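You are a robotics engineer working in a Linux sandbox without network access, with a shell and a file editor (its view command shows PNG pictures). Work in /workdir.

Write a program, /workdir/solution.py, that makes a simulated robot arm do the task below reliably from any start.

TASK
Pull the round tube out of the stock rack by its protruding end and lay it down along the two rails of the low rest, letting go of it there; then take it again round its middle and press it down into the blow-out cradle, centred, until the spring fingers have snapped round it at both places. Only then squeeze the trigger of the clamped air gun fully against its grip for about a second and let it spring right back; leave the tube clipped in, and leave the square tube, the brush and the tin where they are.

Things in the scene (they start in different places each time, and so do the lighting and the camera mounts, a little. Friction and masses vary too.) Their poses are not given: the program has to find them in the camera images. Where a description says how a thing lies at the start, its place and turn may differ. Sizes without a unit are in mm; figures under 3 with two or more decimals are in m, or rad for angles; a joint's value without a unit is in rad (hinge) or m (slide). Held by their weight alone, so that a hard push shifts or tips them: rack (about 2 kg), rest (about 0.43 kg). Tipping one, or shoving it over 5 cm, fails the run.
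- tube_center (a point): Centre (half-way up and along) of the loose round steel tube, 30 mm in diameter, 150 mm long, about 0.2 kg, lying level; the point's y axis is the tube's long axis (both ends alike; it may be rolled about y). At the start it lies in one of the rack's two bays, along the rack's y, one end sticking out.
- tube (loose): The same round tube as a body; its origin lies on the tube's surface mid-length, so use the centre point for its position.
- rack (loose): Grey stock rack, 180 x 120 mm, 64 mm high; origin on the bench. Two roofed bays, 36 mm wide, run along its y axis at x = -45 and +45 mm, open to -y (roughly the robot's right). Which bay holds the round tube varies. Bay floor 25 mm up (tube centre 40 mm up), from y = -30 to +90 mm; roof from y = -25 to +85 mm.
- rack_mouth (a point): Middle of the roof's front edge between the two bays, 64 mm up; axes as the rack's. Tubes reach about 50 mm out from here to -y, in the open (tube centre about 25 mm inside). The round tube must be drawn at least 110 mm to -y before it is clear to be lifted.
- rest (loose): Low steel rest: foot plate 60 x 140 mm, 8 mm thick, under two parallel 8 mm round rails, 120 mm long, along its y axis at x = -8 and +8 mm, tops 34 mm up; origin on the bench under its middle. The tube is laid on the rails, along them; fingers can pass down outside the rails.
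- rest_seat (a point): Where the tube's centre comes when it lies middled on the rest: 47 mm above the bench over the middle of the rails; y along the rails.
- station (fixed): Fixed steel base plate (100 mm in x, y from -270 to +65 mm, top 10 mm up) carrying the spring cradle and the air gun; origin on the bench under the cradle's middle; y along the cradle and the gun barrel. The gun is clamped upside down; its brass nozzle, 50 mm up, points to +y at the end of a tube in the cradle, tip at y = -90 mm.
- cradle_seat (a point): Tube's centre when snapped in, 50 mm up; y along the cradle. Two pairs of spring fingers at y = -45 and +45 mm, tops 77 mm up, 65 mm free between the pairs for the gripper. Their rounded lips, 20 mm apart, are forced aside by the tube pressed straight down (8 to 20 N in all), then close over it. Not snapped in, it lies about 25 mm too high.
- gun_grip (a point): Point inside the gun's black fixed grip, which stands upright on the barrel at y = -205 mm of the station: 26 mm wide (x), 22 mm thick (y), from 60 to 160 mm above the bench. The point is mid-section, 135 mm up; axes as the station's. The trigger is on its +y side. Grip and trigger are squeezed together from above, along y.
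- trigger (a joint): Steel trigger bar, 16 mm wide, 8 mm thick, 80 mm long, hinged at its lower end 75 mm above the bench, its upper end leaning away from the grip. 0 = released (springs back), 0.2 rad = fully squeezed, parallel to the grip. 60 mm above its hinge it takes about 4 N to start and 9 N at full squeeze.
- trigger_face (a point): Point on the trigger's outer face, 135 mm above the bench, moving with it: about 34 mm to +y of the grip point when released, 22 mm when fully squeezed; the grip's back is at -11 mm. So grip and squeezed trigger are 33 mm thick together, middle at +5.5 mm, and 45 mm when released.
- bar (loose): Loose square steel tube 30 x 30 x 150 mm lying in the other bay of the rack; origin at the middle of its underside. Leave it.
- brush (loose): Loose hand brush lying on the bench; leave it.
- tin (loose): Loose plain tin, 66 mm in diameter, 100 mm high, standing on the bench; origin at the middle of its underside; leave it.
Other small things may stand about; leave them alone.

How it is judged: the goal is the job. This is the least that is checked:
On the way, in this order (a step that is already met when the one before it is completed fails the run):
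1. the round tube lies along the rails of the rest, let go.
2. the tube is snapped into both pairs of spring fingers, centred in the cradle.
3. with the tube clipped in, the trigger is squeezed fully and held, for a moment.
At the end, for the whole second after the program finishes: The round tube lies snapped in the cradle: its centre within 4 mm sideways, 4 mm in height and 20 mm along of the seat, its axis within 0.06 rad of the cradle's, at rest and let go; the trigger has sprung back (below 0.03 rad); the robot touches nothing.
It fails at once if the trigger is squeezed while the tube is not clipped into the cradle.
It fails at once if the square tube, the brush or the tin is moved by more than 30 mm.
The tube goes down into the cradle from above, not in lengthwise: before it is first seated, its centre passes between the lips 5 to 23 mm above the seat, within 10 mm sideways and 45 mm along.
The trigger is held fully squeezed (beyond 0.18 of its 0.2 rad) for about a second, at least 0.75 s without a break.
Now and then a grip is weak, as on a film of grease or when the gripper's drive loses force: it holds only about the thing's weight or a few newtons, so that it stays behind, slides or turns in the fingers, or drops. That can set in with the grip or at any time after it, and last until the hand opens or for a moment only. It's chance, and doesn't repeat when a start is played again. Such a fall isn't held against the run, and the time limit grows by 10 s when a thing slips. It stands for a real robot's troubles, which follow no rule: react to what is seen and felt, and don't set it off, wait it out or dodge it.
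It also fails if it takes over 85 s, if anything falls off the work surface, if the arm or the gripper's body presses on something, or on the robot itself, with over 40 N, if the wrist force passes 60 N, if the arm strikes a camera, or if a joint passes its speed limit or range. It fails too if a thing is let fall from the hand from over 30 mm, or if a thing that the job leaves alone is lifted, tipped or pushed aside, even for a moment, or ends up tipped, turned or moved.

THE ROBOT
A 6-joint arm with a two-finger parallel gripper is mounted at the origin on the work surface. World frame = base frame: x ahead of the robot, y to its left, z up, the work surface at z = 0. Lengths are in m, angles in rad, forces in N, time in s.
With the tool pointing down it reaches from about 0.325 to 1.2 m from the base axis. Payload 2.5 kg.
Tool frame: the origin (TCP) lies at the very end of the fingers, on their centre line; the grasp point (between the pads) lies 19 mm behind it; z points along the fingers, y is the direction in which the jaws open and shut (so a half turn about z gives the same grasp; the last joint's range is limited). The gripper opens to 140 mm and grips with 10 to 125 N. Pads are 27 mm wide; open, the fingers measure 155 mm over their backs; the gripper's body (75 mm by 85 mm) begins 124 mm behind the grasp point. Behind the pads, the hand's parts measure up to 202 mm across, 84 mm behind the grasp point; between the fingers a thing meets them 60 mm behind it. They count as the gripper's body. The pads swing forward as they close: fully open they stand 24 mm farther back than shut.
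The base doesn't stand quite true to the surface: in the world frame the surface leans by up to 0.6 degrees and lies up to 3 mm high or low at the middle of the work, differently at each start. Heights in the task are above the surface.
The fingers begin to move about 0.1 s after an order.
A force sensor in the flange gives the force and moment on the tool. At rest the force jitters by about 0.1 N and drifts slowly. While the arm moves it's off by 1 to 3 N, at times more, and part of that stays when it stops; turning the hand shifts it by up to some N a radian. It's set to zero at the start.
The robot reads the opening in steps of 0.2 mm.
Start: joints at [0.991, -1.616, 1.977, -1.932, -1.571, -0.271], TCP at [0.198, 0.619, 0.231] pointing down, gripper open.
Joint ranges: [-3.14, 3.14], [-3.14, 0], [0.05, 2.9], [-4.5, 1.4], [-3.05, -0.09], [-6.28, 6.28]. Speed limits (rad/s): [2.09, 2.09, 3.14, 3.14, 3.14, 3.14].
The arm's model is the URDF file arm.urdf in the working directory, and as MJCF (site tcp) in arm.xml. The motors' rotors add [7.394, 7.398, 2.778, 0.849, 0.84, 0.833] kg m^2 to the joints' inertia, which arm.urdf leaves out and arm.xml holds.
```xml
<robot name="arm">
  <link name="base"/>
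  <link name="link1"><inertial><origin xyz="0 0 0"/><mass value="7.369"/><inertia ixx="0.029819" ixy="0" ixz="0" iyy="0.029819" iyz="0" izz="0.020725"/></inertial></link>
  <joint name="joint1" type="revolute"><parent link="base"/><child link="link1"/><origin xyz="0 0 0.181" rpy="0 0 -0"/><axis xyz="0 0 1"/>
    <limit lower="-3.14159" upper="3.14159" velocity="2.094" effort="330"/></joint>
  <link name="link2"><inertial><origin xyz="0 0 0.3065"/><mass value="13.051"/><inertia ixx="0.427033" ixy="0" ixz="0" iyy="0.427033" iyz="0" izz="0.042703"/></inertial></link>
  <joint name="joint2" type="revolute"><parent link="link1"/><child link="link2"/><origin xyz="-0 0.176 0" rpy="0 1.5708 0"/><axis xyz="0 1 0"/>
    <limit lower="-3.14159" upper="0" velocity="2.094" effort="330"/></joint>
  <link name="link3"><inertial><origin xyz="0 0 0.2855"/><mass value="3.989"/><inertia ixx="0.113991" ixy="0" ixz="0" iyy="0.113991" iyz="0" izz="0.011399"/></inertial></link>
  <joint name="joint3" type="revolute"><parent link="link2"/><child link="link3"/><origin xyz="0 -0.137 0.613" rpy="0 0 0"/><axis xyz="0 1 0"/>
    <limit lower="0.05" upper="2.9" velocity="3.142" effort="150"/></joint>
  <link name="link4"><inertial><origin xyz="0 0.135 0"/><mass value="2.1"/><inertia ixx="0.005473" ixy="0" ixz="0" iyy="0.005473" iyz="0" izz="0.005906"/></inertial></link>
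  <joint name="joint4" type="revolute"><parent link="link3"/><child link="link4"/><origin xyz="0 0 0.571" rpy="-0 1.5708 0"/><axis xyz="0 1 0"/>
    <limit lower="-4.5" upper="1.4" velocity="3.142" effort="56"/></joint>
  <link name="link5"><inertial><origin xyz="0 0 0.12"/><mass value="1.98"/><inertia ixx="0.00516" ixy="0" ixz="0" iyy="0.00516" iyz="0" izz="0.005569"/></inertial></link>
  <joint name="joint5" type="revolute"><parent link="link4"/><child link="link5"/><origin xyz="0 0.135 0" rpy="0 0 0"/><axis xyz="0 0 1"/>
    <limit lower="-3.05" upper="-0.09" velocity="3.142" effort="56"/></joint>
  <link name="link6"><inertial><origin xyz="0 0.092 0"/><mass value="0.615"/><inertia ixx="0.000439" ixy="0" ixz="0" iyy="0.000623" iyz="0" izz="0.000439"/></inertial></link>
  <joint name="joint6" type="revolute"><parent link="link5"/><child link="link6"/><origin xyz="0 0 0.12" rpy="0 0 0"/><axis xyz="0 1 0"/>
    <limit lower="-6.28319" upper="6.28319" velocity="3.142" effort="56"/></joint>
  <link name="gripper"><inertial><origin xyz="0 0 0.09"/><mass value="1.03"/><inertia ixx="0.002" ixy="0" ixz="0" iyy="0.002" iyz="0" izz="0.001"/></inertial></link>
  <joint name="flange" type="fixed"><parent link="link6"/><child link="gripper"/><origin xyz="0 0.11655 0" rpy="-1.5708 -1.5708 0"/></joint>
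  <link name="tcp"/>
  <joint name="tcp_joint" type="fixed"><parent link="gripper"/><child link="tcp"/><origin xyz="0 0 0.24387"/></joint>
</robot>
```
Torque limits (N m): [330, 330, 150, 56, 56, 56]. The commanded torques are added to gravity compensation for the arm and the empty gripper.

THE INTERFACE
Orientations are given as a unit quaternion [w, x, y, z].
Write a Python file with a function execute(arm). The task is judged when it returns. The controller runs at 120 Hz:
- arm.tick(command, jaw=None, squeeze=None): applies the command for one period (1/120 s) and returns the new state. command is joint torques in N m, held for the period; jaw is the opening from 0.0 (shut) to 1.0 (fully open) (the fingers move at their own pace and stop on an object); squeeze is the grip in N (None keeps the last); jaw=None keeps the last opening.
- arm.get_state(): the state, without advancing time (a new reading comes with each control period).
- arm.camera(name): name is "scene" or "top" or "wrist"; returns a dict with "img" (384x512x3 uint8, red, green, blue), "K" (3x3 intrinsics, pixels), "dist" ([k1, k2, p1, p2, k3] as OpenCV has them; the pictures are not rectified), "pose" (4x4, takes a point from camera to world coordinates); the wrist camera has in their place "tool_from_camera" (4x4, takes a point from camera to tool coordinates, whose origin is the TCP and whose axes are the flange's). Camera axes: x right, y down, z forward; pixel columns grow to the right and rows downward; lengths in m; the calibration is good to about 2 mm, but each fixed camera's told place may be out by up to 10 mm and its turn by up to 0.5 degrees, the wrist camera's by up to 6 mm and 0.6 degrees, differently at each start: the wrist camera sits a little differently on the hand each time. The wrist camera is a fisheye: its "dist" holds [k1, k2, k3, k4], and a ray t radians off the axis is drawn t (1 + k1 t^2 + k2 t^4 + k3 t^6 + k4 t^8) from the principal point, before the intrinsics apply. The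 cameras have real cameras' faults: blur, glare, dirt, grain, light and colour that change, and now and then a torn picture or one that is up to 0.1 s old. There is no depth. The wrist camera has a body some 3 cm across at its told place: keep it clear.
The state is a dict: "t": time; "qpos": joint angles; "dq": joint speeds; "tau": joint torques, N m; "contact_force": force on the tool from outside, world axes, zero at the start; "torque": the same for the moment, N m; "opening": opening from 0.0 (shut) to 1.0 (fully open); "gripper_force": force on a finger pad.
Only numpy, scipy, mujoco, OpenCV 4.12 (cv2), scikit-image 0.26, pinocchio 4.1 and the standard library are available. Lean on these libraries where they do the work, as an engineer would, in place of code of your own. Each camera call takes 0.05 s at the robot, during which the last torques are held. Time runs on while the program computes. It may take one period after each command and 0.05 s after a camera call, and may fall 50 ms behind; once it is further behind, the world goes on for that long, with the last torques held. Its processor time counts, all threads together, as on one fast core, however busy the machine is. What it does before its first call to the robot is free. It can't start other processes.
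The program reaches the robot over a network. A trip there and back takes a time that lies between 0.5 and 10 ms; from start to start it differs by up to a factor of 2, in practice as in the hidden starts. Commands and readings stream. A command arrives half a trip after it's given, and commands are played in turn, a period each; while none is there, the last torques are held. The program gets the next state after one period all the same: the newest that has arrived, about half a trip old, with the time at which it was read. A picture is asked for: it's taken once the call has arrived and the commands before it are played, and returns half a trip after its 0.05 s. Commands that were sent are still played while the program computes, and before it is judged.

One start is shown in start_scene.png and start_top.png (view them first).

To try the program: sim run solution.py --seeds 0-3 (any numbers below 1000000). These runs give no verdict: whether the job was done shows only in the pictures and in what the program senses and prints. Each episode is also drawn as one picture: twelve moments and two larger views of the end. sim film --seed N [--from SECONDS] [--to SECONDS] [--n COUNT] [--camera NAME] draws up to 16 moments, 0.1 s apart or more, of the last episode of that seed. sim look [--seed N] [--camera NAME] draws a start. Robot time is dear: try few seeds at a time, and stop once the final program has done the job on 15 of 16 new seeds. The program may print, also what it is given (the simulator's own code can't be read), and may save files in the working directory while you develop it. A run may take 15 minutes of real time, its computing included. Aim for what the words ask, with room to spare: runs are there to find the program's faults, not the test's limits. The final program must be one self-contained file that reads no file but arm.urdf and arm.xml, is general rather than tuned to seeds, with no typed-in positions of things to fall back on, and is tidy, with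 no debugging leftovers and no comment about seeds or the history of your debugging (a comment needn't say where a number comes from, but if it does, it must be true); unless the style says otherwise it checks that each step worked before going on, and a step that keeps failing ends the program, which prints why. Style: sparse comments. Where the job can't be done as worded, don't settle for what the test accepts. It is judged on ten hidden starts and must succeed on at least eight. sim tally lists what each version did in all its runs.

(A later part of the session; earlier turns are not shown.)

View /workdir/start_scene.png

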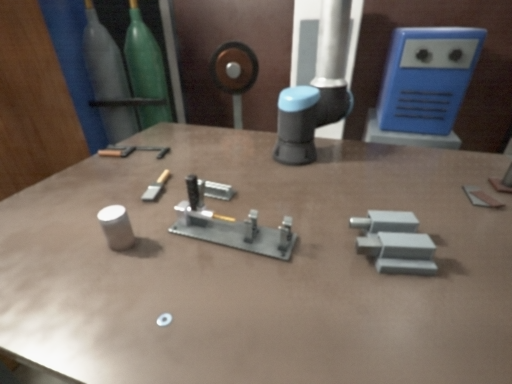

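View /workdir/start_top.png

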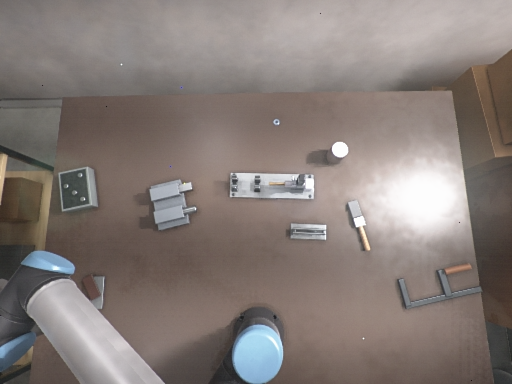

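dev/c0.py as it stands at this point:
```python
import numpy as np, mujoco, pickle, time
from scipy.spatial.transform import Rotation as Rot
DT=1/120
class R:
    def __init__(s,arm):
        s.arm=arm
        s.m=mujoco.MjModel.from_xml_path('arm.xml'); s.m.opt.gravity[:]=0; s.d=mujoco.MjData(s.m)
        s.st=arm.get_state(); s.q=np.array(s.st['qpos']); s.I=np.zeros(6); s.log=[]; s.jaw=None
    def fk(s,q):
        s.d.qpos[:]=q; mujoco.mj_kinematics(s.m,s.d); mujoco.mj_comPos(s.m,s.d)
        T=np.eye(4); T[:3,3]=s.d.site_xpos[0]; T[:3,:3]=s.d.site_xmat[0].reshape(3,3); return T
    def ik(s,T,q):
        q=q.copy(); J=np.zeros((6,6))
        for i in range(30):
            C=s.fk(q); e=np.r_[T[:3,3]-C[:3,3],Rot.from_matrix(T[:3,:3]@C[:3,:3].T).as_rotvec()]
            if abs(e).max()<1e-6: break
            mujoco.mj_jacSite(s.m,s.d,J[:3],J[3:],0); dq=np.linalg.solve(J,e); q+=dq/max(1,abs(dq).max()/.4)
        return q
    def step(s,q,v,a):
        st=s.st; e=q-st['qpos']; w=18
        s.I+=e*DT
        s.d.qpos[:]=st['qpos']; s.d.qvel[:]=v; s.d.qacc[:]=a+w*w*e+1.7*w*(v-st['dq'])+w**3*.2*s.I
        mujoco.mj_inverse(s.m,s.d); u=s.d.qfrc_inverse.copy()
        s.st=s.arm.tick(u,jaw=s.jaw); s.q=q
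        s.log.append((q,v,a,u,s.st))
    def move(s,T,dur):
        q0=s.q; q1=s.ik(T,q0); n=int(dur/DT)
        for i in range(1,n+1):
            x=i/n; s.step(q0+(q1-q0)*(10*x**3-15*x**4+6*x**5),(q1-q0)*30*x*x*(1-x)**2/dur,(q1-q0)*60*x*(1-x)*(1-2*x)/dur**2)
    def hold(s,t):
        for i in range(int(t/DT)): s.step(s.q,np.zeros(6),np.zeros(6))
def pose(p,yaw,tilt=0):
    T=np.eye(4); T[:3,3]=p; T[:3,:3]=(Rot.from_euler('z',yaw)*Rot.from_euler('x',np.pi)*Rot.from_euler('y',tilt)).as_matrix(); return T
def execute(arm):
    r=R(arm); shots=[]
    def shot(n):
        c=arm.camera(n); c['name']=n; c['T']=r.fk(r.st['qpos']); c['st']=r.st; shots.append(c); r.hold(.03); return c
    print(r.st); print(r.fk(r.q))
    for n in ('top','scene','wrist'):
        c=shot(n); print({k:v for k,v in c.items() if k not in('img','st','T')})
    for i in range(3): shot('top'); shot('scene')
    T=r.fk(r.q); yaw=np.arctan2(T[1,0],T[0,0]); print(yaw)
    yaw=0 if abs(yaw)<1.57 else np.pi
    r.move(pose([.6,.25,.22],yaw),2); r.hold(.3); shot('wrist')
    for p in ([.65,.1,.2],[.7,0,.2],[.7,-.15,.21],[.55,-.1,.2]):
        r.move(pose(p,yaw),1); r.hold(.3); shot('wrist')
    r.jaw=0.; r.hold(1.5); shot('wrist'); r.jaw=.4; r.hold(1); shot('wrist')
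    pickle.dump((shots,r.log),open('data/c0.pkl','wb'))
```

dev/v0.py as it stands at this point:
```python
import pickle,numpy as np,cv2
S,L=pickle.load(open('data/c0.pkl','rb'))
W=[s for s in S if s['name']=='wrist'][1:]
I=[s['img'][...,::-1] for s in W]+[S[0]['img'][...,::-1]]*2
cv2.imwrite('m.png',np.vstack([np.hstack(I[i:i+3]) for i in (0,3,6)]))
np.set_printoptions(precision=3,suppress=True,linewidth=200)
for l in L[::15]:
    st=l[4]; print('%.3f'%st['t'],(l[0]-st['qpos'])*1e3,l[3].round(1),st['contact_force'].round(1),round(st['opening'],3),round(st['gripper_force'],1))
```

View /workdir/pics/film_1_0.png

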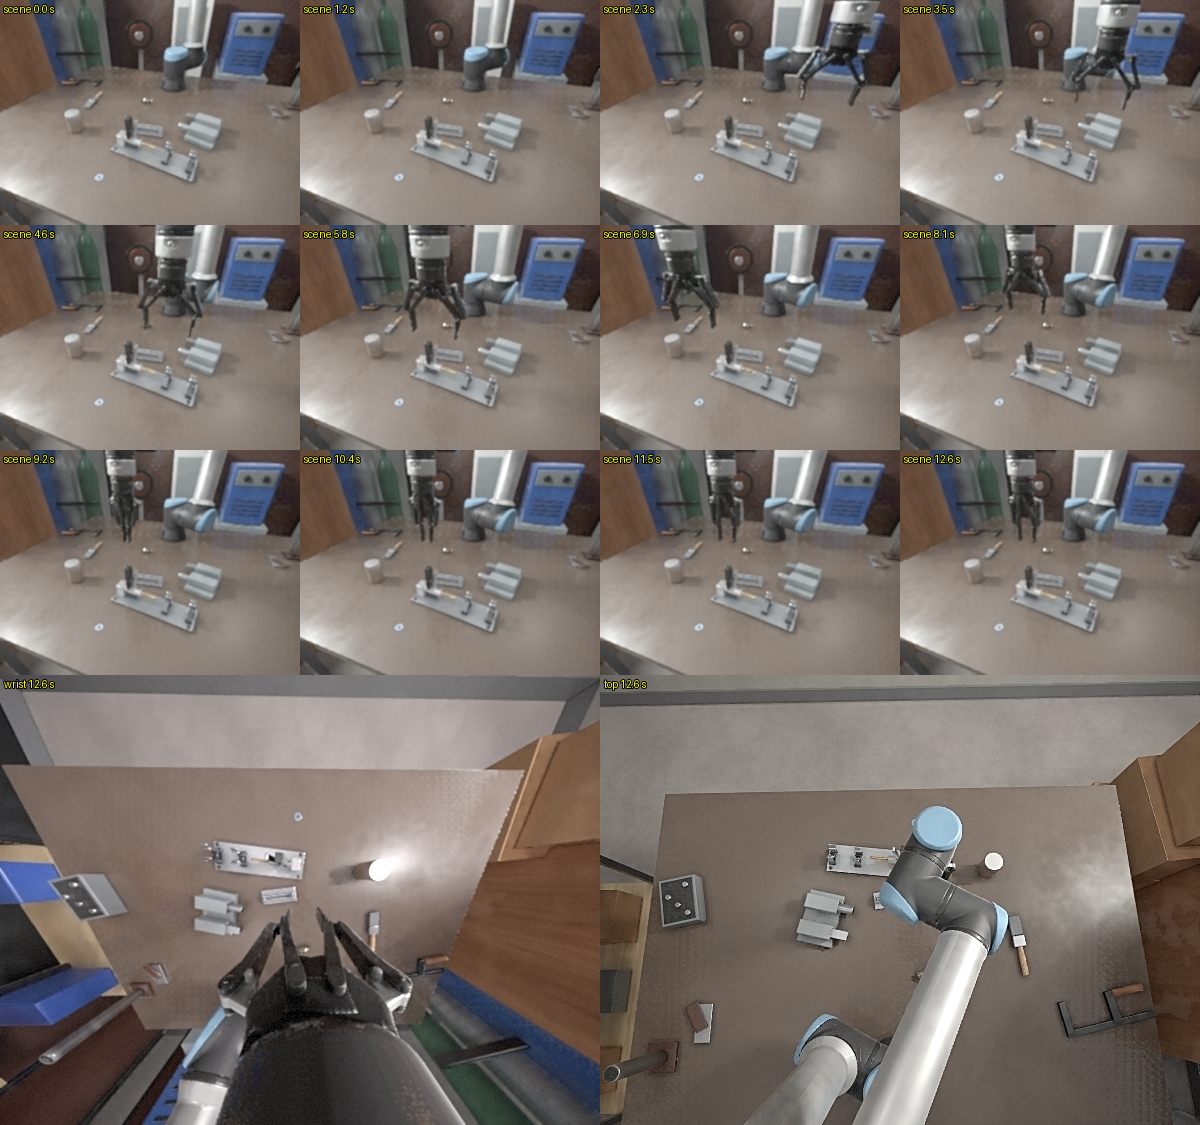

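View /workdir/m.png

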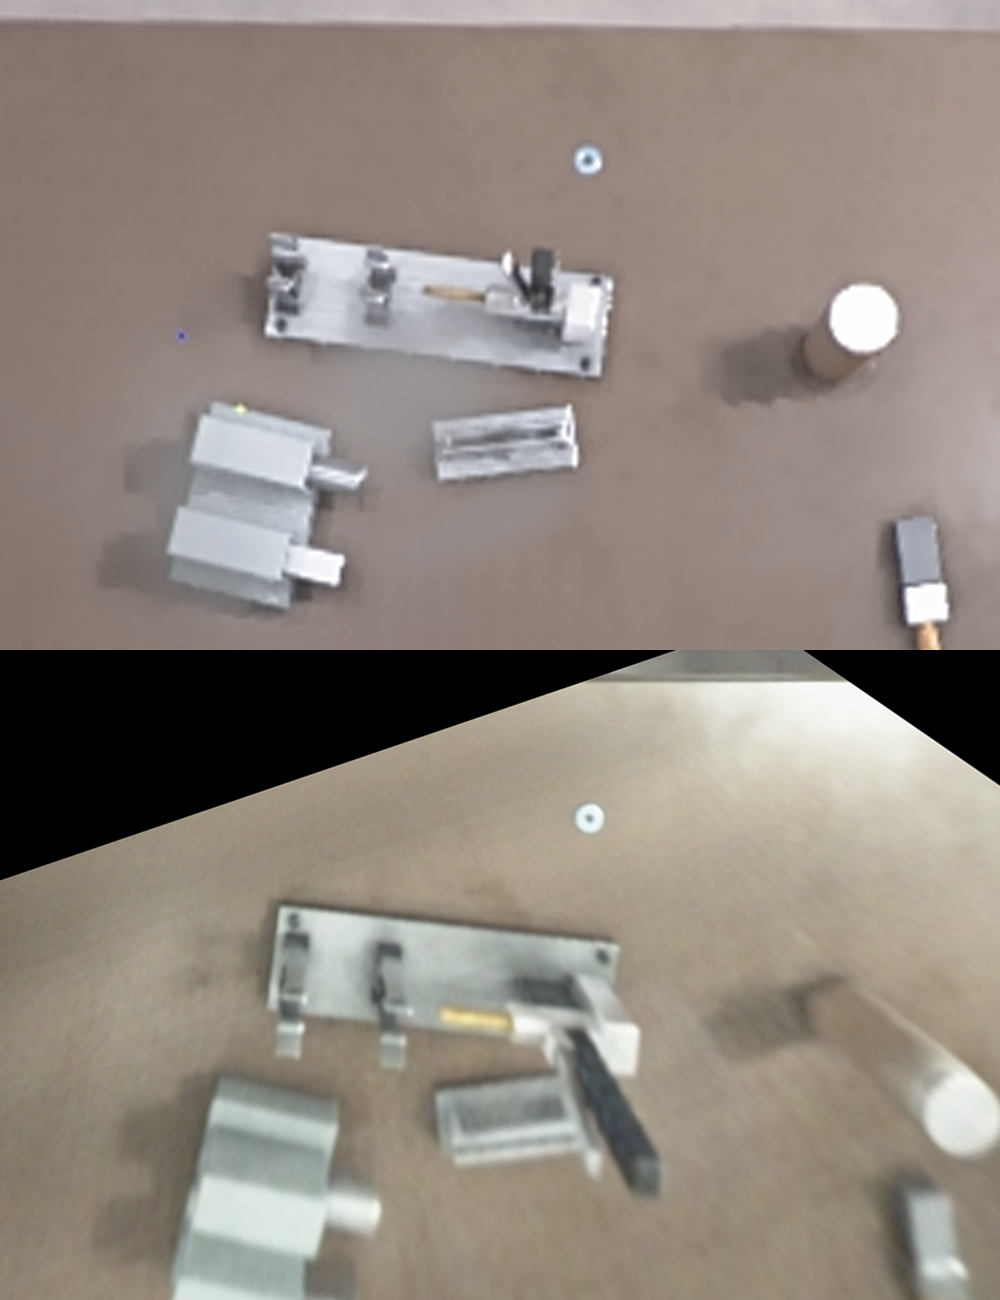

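```bash
cd /workdir; python - <<'E'
s=open('dev/c0.py').read()
s=s[:s.index('def execute')]+'''
def execute(arm):
    r=R(arm); shots=[]
    def shot(n):
        c=arm.camera(n); c['name']=n; c['T']=r.fk(r.st['qpos']); c['st']=r.st; shots.append(c); r.hold(.03); return c
    r.jaw=0.
    h=np.pi/2
    def v(p,yaw,tilt,d=1.3):
        r.move(pose(p,yaw,tilt),d); r.hold(.25); shot('wrist'); shot('wrist'); shot('wrist')
    v([.5,.18,.12],h,0,2)
    v([.5,.12,.12],h,-.6)
    v([.5,.22,.12],h,.6,1.8)
    v([.55,-.1,.12],h,-.6,2)
    v([.54,0,.08],0,0,1.8)
    v([.5,0,.08],0,-.6)
    v([.62,.17,.11],0,0)
    v([.6,.1,.12],0,-.6)
    v([.66,.1,.18],0,.6,1.8)
    v([.7,.12,.19],-h,0,1.8)
    v([.7,.17,.12],-h,.6)
    v([.5,.3,.12],-h,.6)
    pickle.dump((shots,r.log),open('data/c1.pkl','wb'))
'''
open('dev/c1.py','w').write(s)
E
sim run dev/c1.py --seeds 0; python -c "
import pickle,numpy as np,cv2
S,L=pickle.load(open('data/c1.pkl','rb'))
I=[np.mean([s['img'] for s in S[i:i+3]],0).astype('u1')[...,::-1] for i in range(0,36,3)]
cv2.imwrite('m.png',np.vstack([np.hstack(I[i:i+3]) for i in (0,3,6,9)]))"
```

View /workdir/m.png

```text
seed 0: ran (26.28 s, 0.17 s of it while the program computed)
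  peaks (forces smoothed over 0.04 s; joint_speed as a share of its limit): {'wrist_N': 1.41, 'joint_speed': 0.54}
seed 0 drawn, picture: /workdir/pics/film_2_0.png
1 run
```

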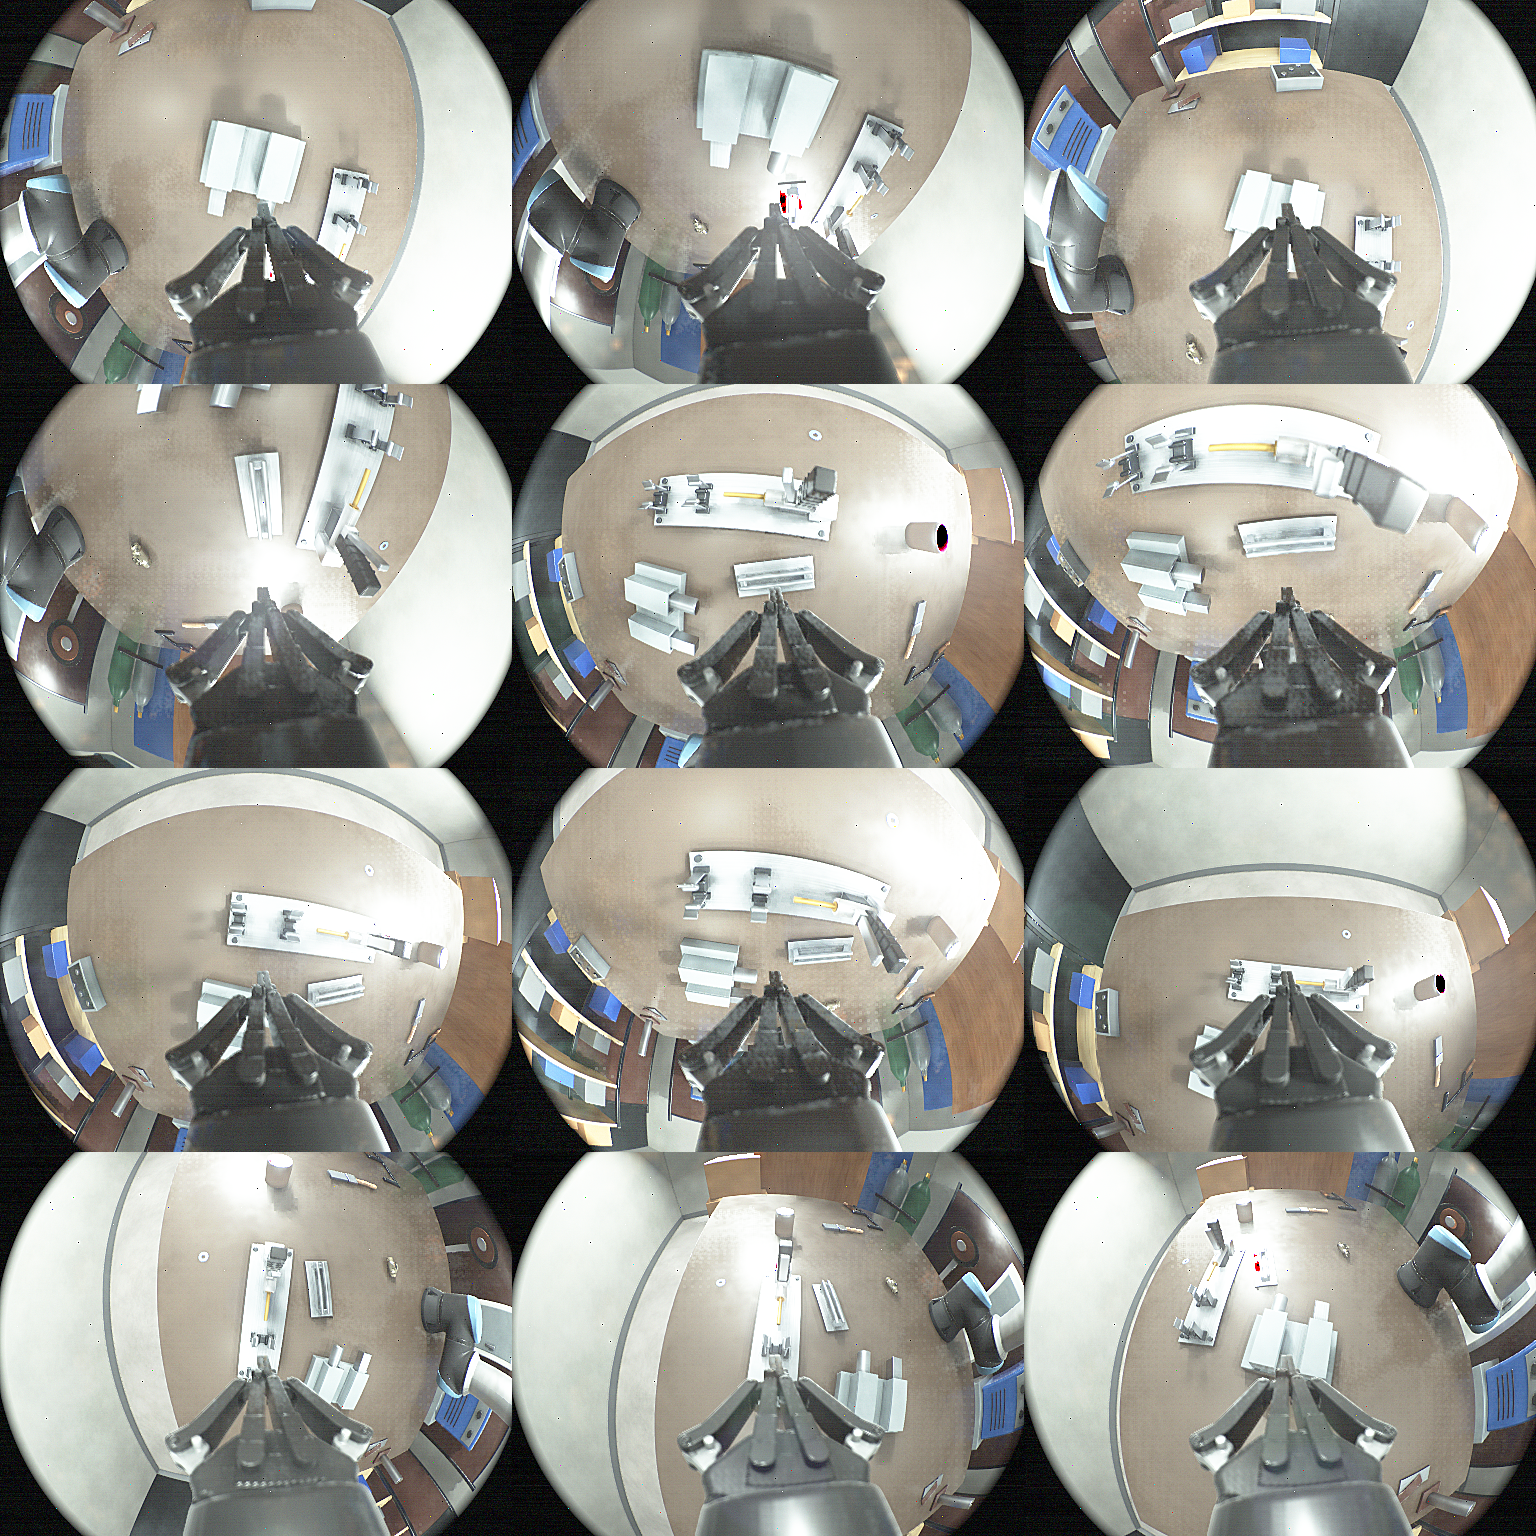

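```bash
cd /workdir; python -c "
import pickle,numpy as np,cv2
S,L=pickle.load(open('data/c1.pkl','rb'))
I=[np.mean([s['img'] for s in S[i:i+3]],0).astype('u1')[...,::-1] for i in range(0,36,3)]
def c(i,x,y): 
    im=I[i][y:y+130,x:x+170].astype(float); im=255*(im/255)**2
    return cv2.resize(im.astype('u1'),None,fx=3,fy=3,interpolation=cv2.INTER_CUBIC)
C=[c(1,170,40),c(4,80,160),c(5,80,120),c(5,180,80),c(3,180,50),c(5,50,0),c(7,150,60),c(4,190,50),c(11,190,120)]
cv2.imwrite('m.png',np.vstack([np.hstack(C[i:i+3]) for i in (0,3,6)]))"
```

View /workdir/m.png

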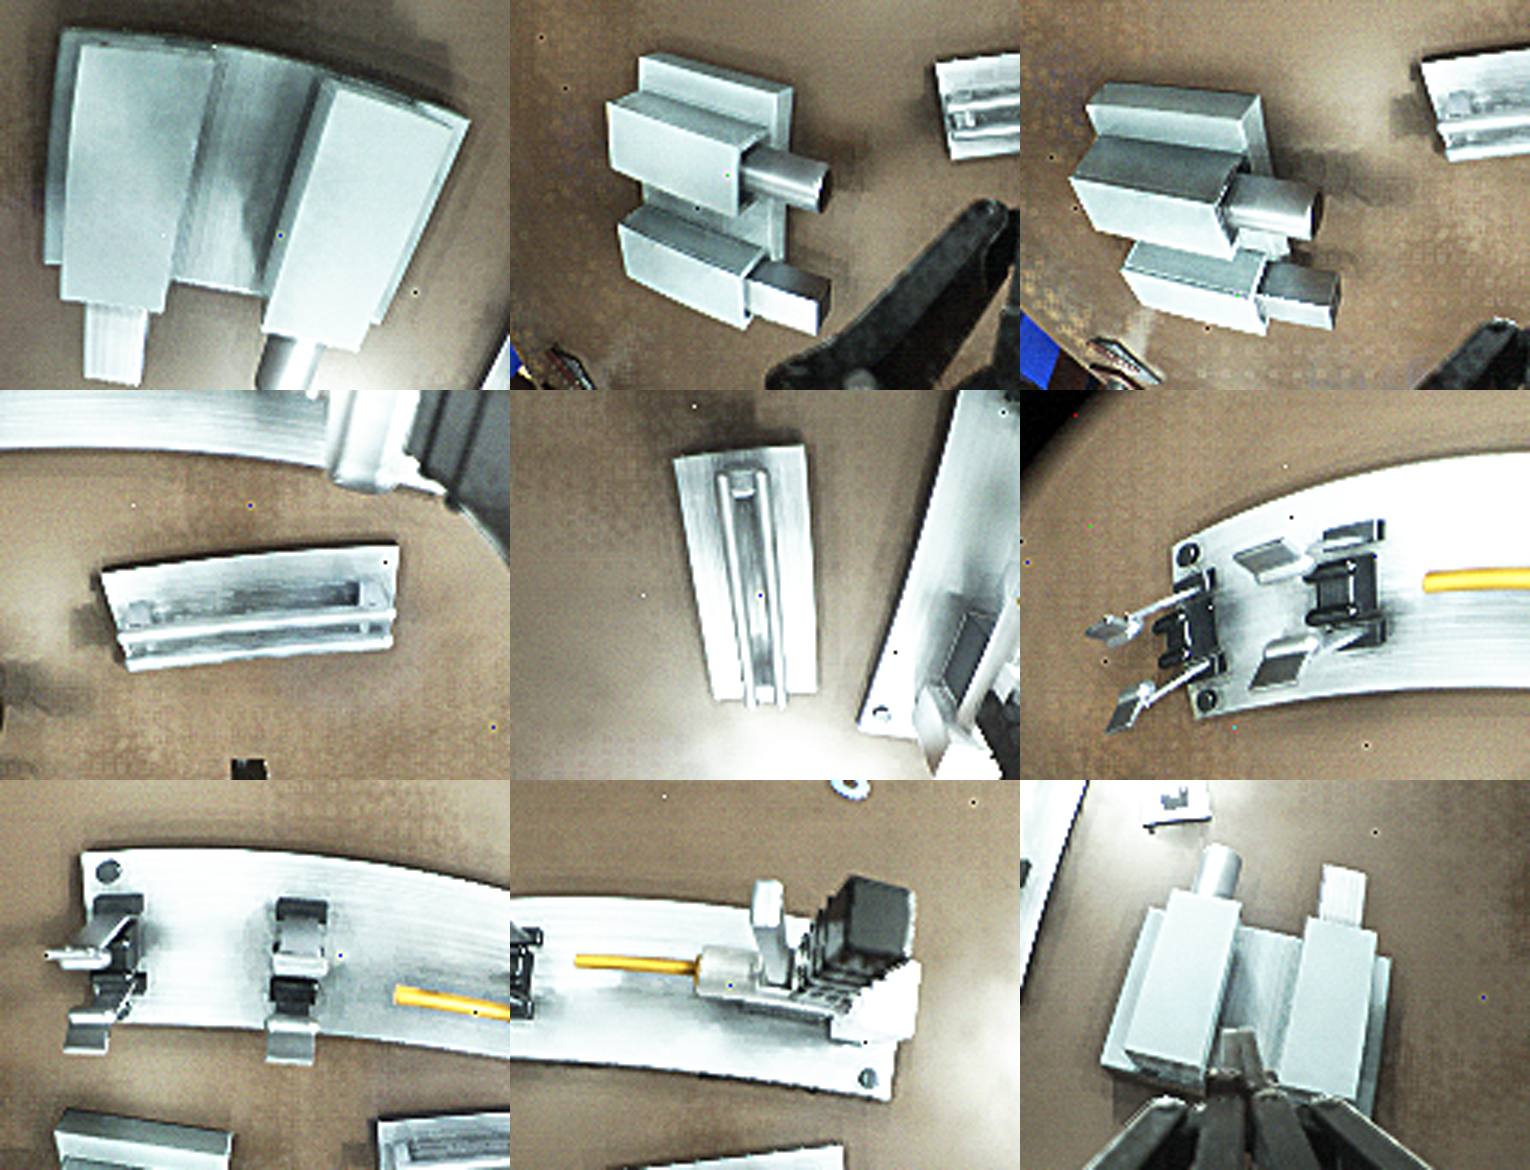

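```bash
cd /workdir; cat > dev/head.py <<'E'
"""Rack -> rest -> blow-out cradle -> air gun.

Things are found by fitting box-and-cylinder models to picture edges. The same fit
corrects the camera mounts and the lean of the bench. Contacts are made by force.
"""
import time
from collections import deque, namedtuple

import cv2
import mujoco
import numpy as np
from scipy import fft
from scipy.optimize import least_squares
from scipy.spatial.transform import Rotation

cv2.setNumThreads(0)

DT = 1 / 120
UP = np.array([0.0, 0.0, 1.0])
JAW_SPAN = 0.140
TUBE_RADIUS, TUBE_HALF = 0.015, 0.075
BAY_X, BAY_Z, MOUTH_Y = 0.045, 0.040, -0.025
REST_Z, CRADLE_Z, LIPS_Z = 0.047, 0.050, 0.075


class Failure(Exception):
    pass


def frame(position=(0, 0, 0), turn=(0, 0, 0)):
    T = np.eye(4)
    T[:3, :3] = cv2.Rodrigues(np.array(turn, float))[0]
    T[:3, 3] = position
    return T


def apply(T, points):
    return np.asarray(points) @ T[:3, :3].T + T[:3, 3]


def shifted(T, offset):
    return frame(offset) @ T


def relative(A, B):
    return np.linalg.solve(A, B)


def unit(v):
    return v / (np.linalg.norm(v, axis=-1, keepdims=True) + 1e-12)

E
cat > dev/vis.py <<'E'

# ---------------------------------------------------------------- shapes

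Solid = namedtuple("Solid", "kind centre half")


def solid(kind, x, y, z):
    """From extents in mm. A "rod" is a cylinder along y; a "hull" only hides things."""
    extent = np.array([x, y, z]) / 1000
    return Solid(kind, extent.mean(1), np.ptp(extent, axis=1) / 2)


SHAPES = {
    "station": [solid("box", (-50, 50), (-270, 65), (0, 10)),
                solid("rod", (-4, 4), (-150, -90), (46, 54)),
                solid("box", (-13, 13), (-216, -194), (60, 160)),
                solid("hull", (-14, 14), (-225, -150), (10, 64)),
                solid("hull", (-22, 22), (-262, -225), (10, 72)),
                solid("hull", (-9, 9), (-194, -166), (60, 155)),
                solid("hull", (-32, 32), (-57, -33), (10, 78)),
                solid("hull", (-32, 32), (33, 57), (10, 78))],
    "rack": [solid("box", (-90, 90), (-30, 90), (0, 25)),
             solid("box", (-68, -22), (-25, 85), (25, 64)),
             solid("box", (22, 68), (-25, 85), (25, 64))],
    "rest": [solid("box", (-30, 30), (-70, 70), (0, 8)),
             solid("rod", (-12, -4), (-60, 60), (26, 34)),
             solid("rod", (4, 12), (-60, 60), (26, 34)),
             solid("hull", (-11, 11), (-56, -44), (8, 28)),
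             solid("hull", (-11, 11), (44, 56), (8, 28))],
    "tube": [solid("rod", (-15, 15), (-75, 75), (-15, 15))],
    "bar": [solid("box", (-15, 15), (-75, 75), (-15, 15))],
}
FIXTURES = ("station", "rack", "rest")


def hand_shape(gap):
    """Boxes round the fingers, links and body, in the tool frame."""
    h = gap * 500
    return [solid("hull", (-19, 19), (-h - 20, h + 20), (-55, 6)),
            solid("hull", (-24, 24), (-h / 2 - 52, h / 2 + 52), (-85, -45)),
            solid("hull", (-26, 26), (-h / 2 - 76, h / 2 + 76), (-150, -75)),
            solid("hull", (-46, 46), (-52, 52), (-330, -135))]


def outline(solids, eye, step=0.004):
    """Points and tangents of the edges that the solids could show to the eye."""
    points, tangents = [], []

    def line(middle, axis, half):
        n = max(int(2 * half / step), 2)
        direction = np.eye(3)[axis]
        points.append(middle + np.outer(np.linspace(-1, 1, n) * (half - 0.002), direction))
        tangents.append(np.tile(direction, (n, 1)))

    for kind, centre, half in solids:
        to_eye = eye - centre
        if kind == "box":
            for axis in range(3):
                for signs in ((1, 1), (1, -1), (-1, 1), (-1, -1)):
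                    corner = np.insert(signs, axis, 0)
                    if np.any((corner * to_eye > half) & (corner != 0)):
                        line(centre + corner * half, axis, half[axis])
        elif kind == "rod":
            radius = half[0]
            facing = np.arctan2(to_eye[2], to_eye[0])
            spread = np.arccos(min(radius / np.hypot(to_eye[0], to_eye[2]), 1))
            for a in (facing - spread, facing + spread):
                line(centre + radius * np.array([np.cos(a), 0, np.sin(a)]), 1, half[1])
            for end in (-1, 1) if radius > 0.01 else ():
                span = np.pi if end * to_eye[1] > half[1] else spread
                a = facing + np.arange(-span + 0.1, span, 0.2)
                points.append(centre + np.c_[radius * np.cos(a), 0 * a + end * half[1], radius * np.sin(a)])
                tangents.append(np.c_[-np.sin(a), 0 * a, np.cos(a)])
    return np.vstack(points), np.vstack(tangents)


def hidden(solids, eye, points):
    centre = np.array([s.centre for s in solids])
    half = np.array([s.half * ((0.7, 1, 0.7) if s.kind == "rod" else 1) for s in solids]) - 0.0004
    ray = (points - eye)[:, None] + 1e-12
    a, b = (centre - half - eye) / ray, (centre + half - eye) / ray
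    enter, leave = np.minimum(a, b).max(2), np.maximum(a, b).min(2)
    return ((enter < leave) & (enter < 1) & (leave > 0)).any(1)


# ---------------------------------------------------------------- vision

def sample(image, uv):
    return cv2.remap(image, uv.astype(np.float32), None, cv2.INTER_LINEAR)


def edge_field(image):
    """Edge direction as a doubled-angle vector whose length saturates at 1."""
    gx, gy = (cv2.Sobel(image, cv2.CV_32F, i, 1 - i, scale=1 / 8) for i in (1, 0))
    xx, yy, xy = ((a * b).mean(2) for a, b in ((gx, gx), (gy, gy), (gx, gy)))
    floor = 9 + 4 * np.median((xx + yy)[::4, ::4])
    return np.dstack([xx - yy, 2 * xy]) / (xx + yy + floor)[..., None]


def doubled(normal):
    return np.c_[normal[:, 0] ** 2 - normal[:, 1] ** 2, 2 * normal[:, 0] * normal[:, 1]]


class View:
    def __init__(self, name, shots, tool, gap):
        shot = shots[0]
        self.name, self.tool, self.gap = name, tool, gap
        self.K, self.dist = np.array(shot["K"]), np.array(shot["dist"])
        self.told = tool @ shot["tool_from_camera"] if name == "wrist" else np.array(shot["pose"])
        images = [s["img"] for s in shots]
        median = sum(i.astype(np.float32) for i in images)
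        if len(images) == 3:
            median -= np.maximum.reduce(images).astype(np.float32) + np.minimum.reduce(images)
        self.image = cv2.GaussianBlur(median, (0, 0), 0.6)
        self.field = edge_field(self.image)

    def project(self, points):
        """Pixels of points in camera coordinates, and their derivatives by the points."""
        zero = np.zeros(3)
        points = np.ascontiguousarray(points)[None]
        if self.name == "wrist":
            uv, J = cv2.fisheye.projectPoints(points, zero, zero, self.K, self.dist)
            J = J[:, 11:14]
        else:
            uv, J = cv2.projectPoints(points, zero, zero, self.K, self.dist)
            J = J[:, 3:6]
        return uv.reshape(-1, 2), J.reshape(-1, 2, 3)


Edges = namedtuple("Edges", "view body points uv normal gradient")


class Scene:
    """Poses of the things, the bench and the camera mounts, each a base frame plus an offset."""

    def __init__(self, breathe):
        self.breathe = breathe
        self.parent, self.base, self.offset, self.sigma = {}, {}, {}, {}
        self.put("bench", None, np.eye(4), (0, 0, 0.006, 0.006, 0.006, 0))
        self.put("wrist", None, np.eye(4), [0.003] * 3 + [0.006] * 3)
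        for name in ("top", "scene"):
            self.put(name, None, np.eye(4), [0.006] * 3 + [0.006] * 3)

    def put(self, name, parent, base, sigma):
        self.parent[name], self.base[name] = parent, base
        self.offset[name], self.sigma[name] = np.zeros(6), np.array(sigma, float)

    def pose(self, name):
        if name is None:
            return np.eye(4)
        offset = self.offset[name]
        return self.pose(self.parent[name]) @ self.base[name] @ frame(offset[:3], offset[3:])

    def camera(self, view):
        return view.told @ self.pose(view.name)

    def edges(self, view, body, hand_hides=True):
        camera, pose = self.camera(view), self.pose(body)
        eye = camera[:3, 3]
        points, tangents = outline(SHAPES[body], apply(np.linalg.inv(pose), eye))
        to_camera = relative(camera, pose)
        seen = apply(to_camera, points)
        uv, J = view.project(seen)
        keep = (unit(seen)[:, 2] > 0.4) & np.all((uv > 8) & (uv < (504, 376)), axis=1)
        screens = [(SHAPES[n], self.pose(n)) for n in SHAPES if n in self.base]
        if hand_hides:
            screens.append((hand_shape(view.gap), view.tool))
        for solids, T in screens:
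            keep &= ~hidden(solids, apply(np.linalg.inv(T), eye), apply(relative(T, pose), points))
        along = np.einsum("nij,nj->ni", J, tangents @ to_camera[:3, :3].T)
        keep &= np.linalg.norm(along, axis=1) > 0.35 * np.linalg.norm(J, axis=2).mean(1)
        normal = unit(along[:, ::-1] * (1, -1))
        gradient = np.einsum("ni,nij->nj", normal, J)
        self.breathe()
        return Edges(view, body, points[keep], uv[keep], normal[keep], gradient[keep])

    @staticmethod
    def match_whole(edges, reach):
        """Edge displacements from the best common shift of the outline."""
        shifts = np.mgrid[-reach:reach + 1, -reach:reach + 1].reshape(2, -1).T
        field = sample(edges.view.field, edges.uv[::2, None] + shifts)
        score = np.einsum("nsc,nc->s", field, doubled(edges.normal[::2])) / len(field)
        best = np.argmax(score - 0.08 * (shifts ** 2).sum(1) / reach ** 2)
        return edges.normal @ shifts[best], np.full(len(edges.uv), max(score[best], 0))

    @staticmethod
    def match_each(edges, reach):
        """Displacement of each point to the best edge along its normal, and a weight."""
        steps = np.arange(-reach - 1, reach + 1.1, 0.5)
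        across = edges.uv[:, None] + steps[:, None] * edges.normal[:, None]
        along = edges.normal[:, None, ::-1] * (1, -1)
        profile = sum(sample(edges.view.image, across + k * along) for k in (-1, 0, 1)) / 3
        slope = np.linalg.norm(profile[:, 2:] - profile[:, :-2], axis=2)
        left, middle, right = slope[:, :-2], slope[:, 1:-1], slope[:, 2:]
        steps = steps[2:-2]
        merit = middle * (middle >= left) * (middle > right) * np.exp(-0.5 * (steps / reach) ** 2)
        best = np.arange(len(merit)), merit.argmax(1)
        bend = np.minimum(left[best] - 2 * middle[best] + right[best], -1e-6)
        found = steps[best[1]] + np.clip(0.25 * (left[best] - right[best]) / bend, -0.25, 0.25)
        field = sample(edges.view.field, (edges.uv + found[:, None] * edges.normal)[None])[0]
        weight = np.clip((field * doubled(edges.normal)).sum(1), 0, 1)
        return found, weight * (merit[best] > 0)

    def fit(self, views, bodies, free, shifts=(), reaches=(3, 2, 2)):
        for match, reach in [(self.match_whole, r) for r in shifts] + [(self.match_each, r) for r in reaches]:
            found = [self.edges(view, body) for view in views for body in bodies]
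            matches = [(e, *match(e, reach)) for e in found if len(e.uv) > 12]
            if matches:
                self.adjust(matches, free, max(0.25 * min(reach, 6), 0.5))

    def adjust(self, matches, free, scale):
        slots = [(n, i) for n in free for i in np.flatnonzero(self.sigma[n])]
        sigma = np.array([self.sigma[n][i] for n, i in slots])

        def residuals(x):
            for (n, i), value in zip(slots, x * sigma):
                self.offset[n][i] = value
            poses = {n: self.pose(n) for n in self.base}
            out = [x]
            for e, found, weight in matches:
                seen = apply(relative(e.view.told @ poses[e.view.name], poses[e.body]), e.points)
                trust = 1 if e.view.name == "wrist" else 0.6
                out.append(trust * weight * (np.einsum("ni,ni->n", e.gradient, seen) - found) / scale)
            self.breathe()
            return np.concatenate(out)

        def loss(z):
            rho = np.array([np.log1p(z), 1 / (1 + z), 0 * z]) * 0.15
            rho[:, :len(slots)] = z[:len(slots)], np.ones(len(slots)), np.zeros(len(slots))
            return rho

        start = np.array([self.offset[n][i] for n, i in slots]) / sigma
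        residuals(least_squares(residuals, start, loss=loss, max_nfev=5, ftol=1e-3, x_scale=10.0).x)

    def support(self, views, body):
        """Mean agreement (up to 1) of the body's outline with the pictures."""
        agreement = [np.zeros(10)]
        for view in views:
            edges = self.edges(view, body)
            if len(edges.uv):
                found, weight = self.match_each(edges, 2)
                agreement.append(weight * np.exp(-0.5 * (found / 0.8) ** 2))
        return np.concatenate(agreement).mean()


class Plan:
    """A picture laid flat over the reachable bench, for searching it with outlines."""
    CELL = 0.004
    X, Y = np.meshgrid(0.25 + CELL * np.arange(200), -0.64 + CELL * np.arange(320), indexing="ij")

    def __init__(self, scene, view):
        self.scene, self.view, self.spectra = scene, view, {}

    def spectrum(self, z):
        if z not in self.spectra:
            grid = np.dstack([self.X, self.Y, 0 * self.X + z])[::8, ::8]
            seen = apply(relative(self.scene.camera(self.view), self.scene.pose("bench")), grid)
            coarse = self.view.project(seen.reshape(-1, 3))[0].reshape(*grid.shape[:2], 2)
            cells = np.dstack(np.meshgrid(np.arange(320), np.arange(200))) / 8
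            uv = sample(coarse, np.minimum(cells, (39, 24)))
            field = cv2.GaussianBlur(edge_field(sample(self.view.image, uv)), (0, 0), 0.6)
            self.spectra[z] = fft.fft2(field[..., 0] + 1j * field[..., 1])
            self.scene.breathe()
        return self.spectra[z]

    def scores(self, solids, yaws):
        """Outline agreement for each yaw and place of solids standing on the bench."""
        eye = np.array([0, 0, 100.0])
        points, tangents = outline(solids, eye)
        keep = ~hidden(solids, eye, points)
        points, tangents = points[keep], tangents[keep]
        levels = np.round(points[:, 2], 2)
        maps = []
        for yaw in yaws:
            turn = frame(turn=yaw * UP)
            cells = np.round(apply(turn, points)[:, :2] / self.CELL).astype(int)
            t = apply(turn, tangents)
            direction = (t[:, 0] - 1j * t[:, 1]) ** 2
            product = 0
            for z in np.unique(levels):
                template = np.zeros(self.X.shape, np.complex64)
                np.add.at(template, tuple(cells[levels == z].T), direction[levels == z])
                product = product + self.spectrum(z) * fft.fft2(template).conj()
            maps.append(fft.ifft2(product).real / len(points))
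            self.scene.breathe()
        return np.array(maps)

    def peak(self, scores, yaws, z=0.0):
        k, i, j = np.unravel_index(scores.argmax(), scores.shape)
        return frame((self.X[i, j], self.Y[i, j], z), yaws[k] * UP), scores[k, i, j]

    def covered(self, pose, solids, margin):
        local = apply(np.linalg.inv(pose), np.dstack([self.X, self.Y, 0 * self.X]))[..., :2]
        return np.any([np.all(abs(local - s.centre[:2]) < s.half[:2] + margin, axis=2) for s in solids], axis=0)


def spot_fixtures(scene, view):
    plan = Plan(scene, view)
    taken = np.zeros(plan.X.shape, bool)
    yaws = np.arange(-0.8, 0.81, 0.04)
    stubs = [solid("box", (x - 15, x + 15), (-75, -25), (25, 50)) for x in (-45, 45)]
    for name in FIXTURES:
        scores = plan.scores(SHAPES[name] + (stubs if name == "rack" else []), yaws)
        pose, score = plan.peak(scores * ~taken, yaws)
        if score < 0.15:
            raise Failure(f"the {name} is not to be seen")
        scene.put(name, "bench", pose, (0.03, 0.03, 0, 0, 0, 0.1))
        taken |= plan.covered(pose, SHAPES[name][:1], 0.025)

E
cat > dev/util.py <<'E'
import pickle,numpy as np,cv2,time
np.set_printoptions(precision=4,suppress=True,linewidth=200)
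exec(open('dev/head.py').read()+open('dev/vis.py').read())
def overlay(sc,v,bodies,z=3,crop=None):
    im=cv2.resize(np.clip(v.image,0,255).astype('u1')[...,::-1],None,fx=z,fy=z,interpolation=cv2.INTER_CUBIC)
    U=[]
    for b in bodies:
        e=sc.edges(v,b); U.append(e.uv)
        for u in e.uv: cv2.circle(im,tuple(np.round(((u+.5)*z-.5)*16).astype(int)),12,(0,0,255) if b!='tube' else (0,200,0),-1,cv2.LINE_AA,4)
    if crop:
        U=np.vstack(U); c=((U.min(0)+U.max(0))/2*z).astype(int) if len(U) else (256*z,192*z)
        im=cv2.getRectSubPix(im,crop,(float(c[0]),float(c[1])))
    return im
def tile(I,n,f='m.png'):
    I=list(I)
    while len(I)%n: I.append(I[0]*0)
    cv2.imwrite(f,np.vstack([np.hstack(I[i:i+n]) for i in range(0,len(I),n)]))
E
cat > dev/t1.py <<'E'
exec(open('dev/util.py').read())
S0,_=pickle.load(open('data/c0.pkl','rb')); S1,_=pickle.load(open('data/c1.pkl','rb'))
top=View('top',[s for s in S0 if s['name']=='top'][:3],S0[0]['T'],.14)
scn=View('scene',[s for s in S0 if s['name']=='scene'][:3],S0[0]['T'],.14)
W=[View('wrist',S1[i:i+3],S1[i]['T'],0) for i in range(0,36,3)]
sc=Scene(lambda:None); t=time.time(); spot_fixtures(sc,top); print(time.time()-t)
def show():
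    for n in sc.base: 
        T=sc.pose(n); print(n,T[:3,3]*1e3,Rotation.from_matrix(T[:3,:3]).as_rotvec())
show()
t=time.time()
sc.fit(W+[top,scn],FIXTURES,list(sc.base),(14,6),(3,2,2,2)); print(time.time()-t); show()
print([sc.support(W,b) for b in FIXTURES])
tile([overlay(sc,W[i],[b],3,(510,400)) for i,b in ((1,'rack'),(4,'rack'),(5,'rack'),(5,'rest'),(3,'rest'),(4,'station'),(7,'station'),(9,'station'),(11,'rack'))],3)
E
python dev/t1.py
```

View /workdir/m.png

```text
3.724224328994751
bench [0. 0. 0.] [0. 0. 0.]
wrist [0. 0. 0.] [0. 0. 0.]
top [0. 0. 0.] [0. 0. 0.]
scene [0. 0. 0.] [0. 0. 0.]
station [706. 164.   0.] [ 0.    0.   -0.12]
rack [486. 220.   0.] [ 0.    0.   -0.24]
rest [558.  -4.   0.] [0.   0.   0.12]
2.673767566680908
bench [0.     0.     3.8097] [0.0053 0.0015 0.    ]
wrist [-3.3608 -2.9753  1.0201] [0.0025 0.0068 0.0045]
top [ 0.9429  2.6931 -0.9756] [-0.004  -0.0001 -0.0035]
scene [0.5994 2.6952 1.8025] [-0.0085  0.0001  0.0025]
station [698.2996 163.2101   3.6236] [ 0.0052  0.0018 -0.1198]
rack [477.1708 216.0019   4.2364] [ 0.0051  0.0021 -0.2364]
rest [550.0183  -4.777    2.9563] [0.0054 0.0012 0.1144]
[np.float64(0.707536708905943), np.float64(0.6193637520864888), np.float64(0.5811512365674857)]
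```

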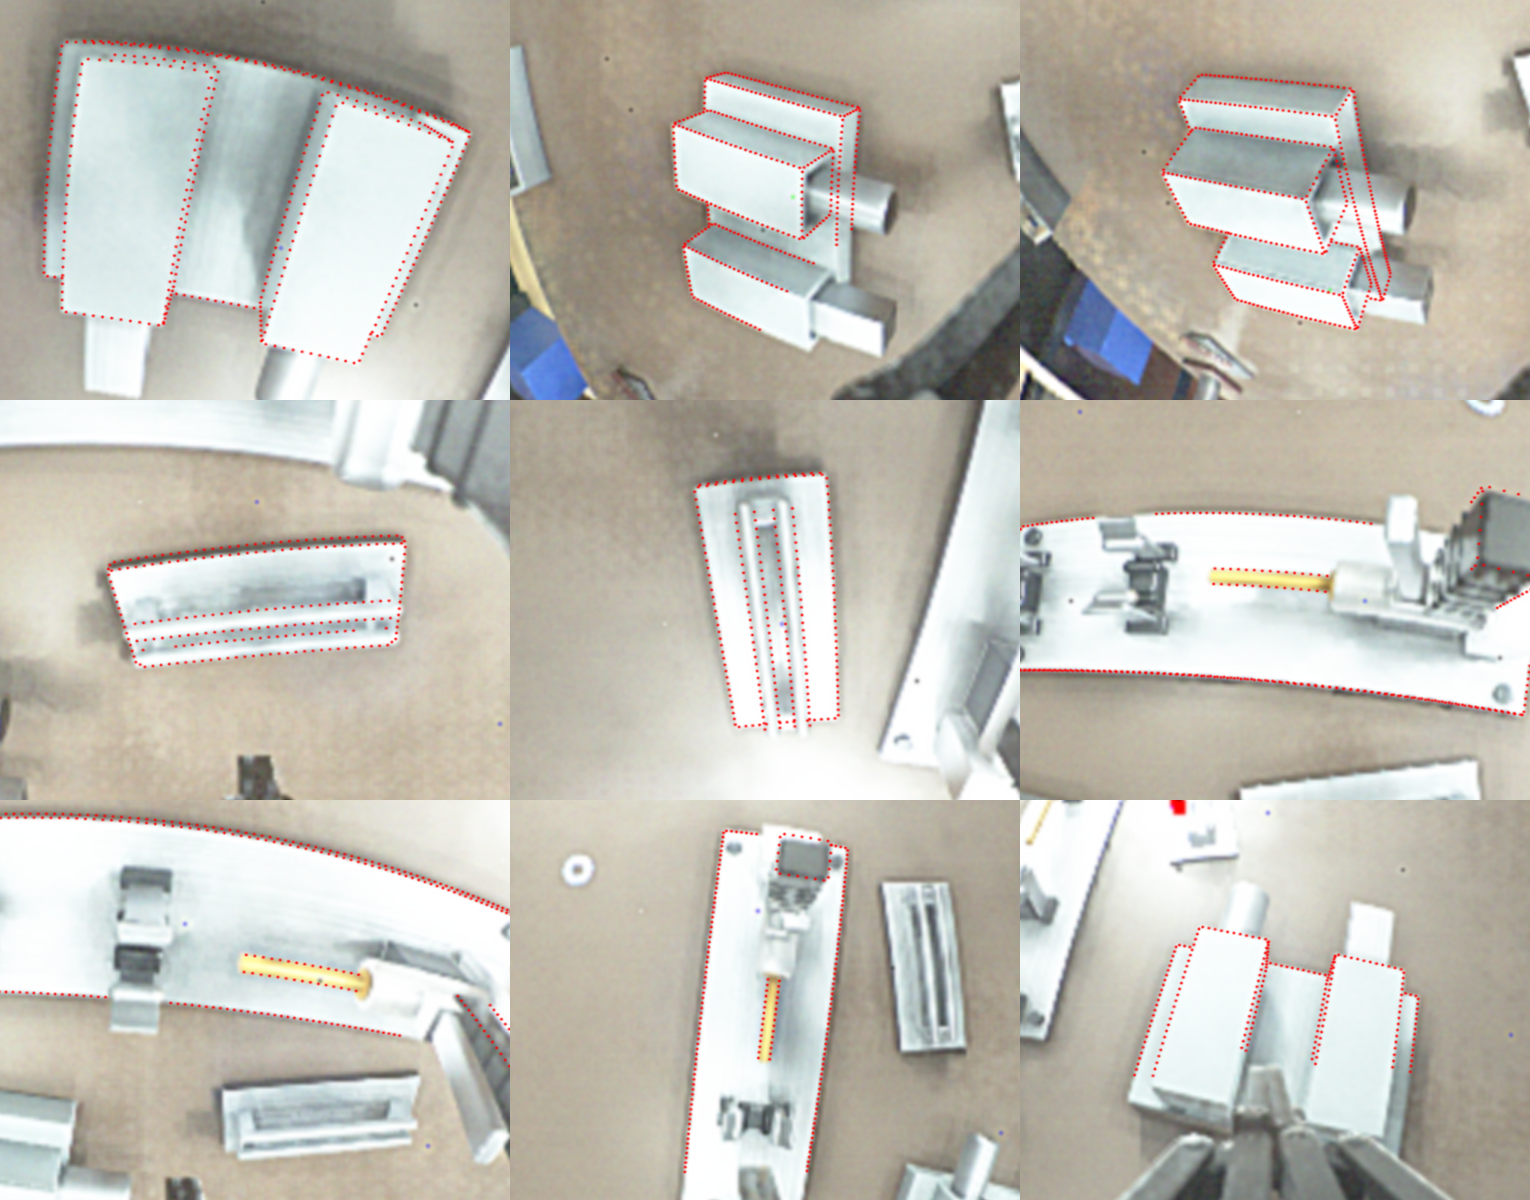

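```bash
cd /workdir; cat >> dev/t1.py <<'E'
import cProfile,pstats
cProfile.run('spot_fixtures(Scene(lambda:None),top)','/tmp/p'); pstats.Stats('/tmp/p').sort_stats('tottime').print_stats(6)
cProfile.run('sc.fit(W[:6]+[top,scn],FIXTURES,list(sc.base),(14,6),(3,2,2,2))','/tmp/p'); pstats.Stats('/tmp/p').sort_stats('tottime').print_stats(12)
sc.fit(W+[top,scn],FIXTURES,list(sc.base),(),(2,2))
for w in (20,21,22,23,24):
    SHAPES['rack'][1:]=[solid('box',(x-w,x+w),(-25,85),(25,64)) for x in (-45,45)]
    print(w,sc.support(W,'rack'))
for r in (3,4,5,6):
    SHAPES['station'][1]=solid('rod',(-r,r),(-150,-90),(50-r,50+r)); print(r,sc.support(W,'station'))
E
python dev/t1.py | tail -48; mkdir -p looks; for s in $(seq 8 39); do f=$(sim look --seed $s --camera top | cut -d' ' -f2); mv $f looks/top_$s.png; done; for s in 0 1 2 3 4 5 6 7; do cp pics/look_$((s+5)).png looks/top_$s.png; done
```

```text
[np.float64(0.707536708905943), np.float64(0.6193637520864888), np.float64(0.5811512365674857)]
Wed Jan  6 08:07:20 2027    /tmp/p

         51479 function calls (51447 primitive calls) in 1.996 seconds

   Ordered by: internal time
   List reduced from 193 to 6 due to restriction <6>

   ncalls  tottime  percall  cumtime  percall filename:lineno(function)
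     1416    1.116    0.001    1.116    0.001 {built-in method numpy.array}
      918    0.387    0.000    0.387    0.000 {built-in method scipy.fft._pocketfft.pypocketfft.c2c}
        3    0.151    0.050    1.967    0.656 <string>:317(scores)
      197    0.054    0.000    0.054    0.000 {method 'reduce' of 'numpy.ufunc' objects}
      779    0.037    0.000    0.037    0.000 {method 'conj' of 'numpy.ndarray' objects}
      779    0.018    0.000    0.151    0.000 <string>:305(spectrum)


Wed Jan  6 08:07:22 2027    /tmp/p

         948480 function calls (940904 primitive calls) in 1.802 seconds

   Ordered by: internal time
   List reduced from 261 to 12 due to restriction <12>

   ncalls  tottime  percall  cumtime  percall filename:lineno(function)
     7556    0.202    0.000    0.202    0.000 {Rodrigues}
      626    0.168    0.000    0.890    0.001 <string>:266(residuals)
    13960    0.127    0.000    0.130    0.000 <string>:37(apply)
     8172    0.118    0.000    0.118    0.000 {method 'reduce' of 'numpy.ufunc' objects}
    12848    0.076    0.000    0.076    0.000 {built-in method numpy._core._multiarray_umath.c_einsum}
      576    0.057    0.000    0.156    0.000 <string>:128(hidden)
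12658/5102    0.056    0.000    0.353    0.000 <string>:199(pose)
      360    0.043    0.000    0.043    0.000 {remap}
     7556    0.035    0.000    0.269    0.000 <string>:30(frame)


20 0.42981251205780796
21 0.48743515347663924
22 0.5691009526094123
23 0.6198492013086951
24 0.5871000329945496
3 0.6895110661677187
4 0.7069259030075095
5 0.6877028432813244
6 0.6611924116454585
```

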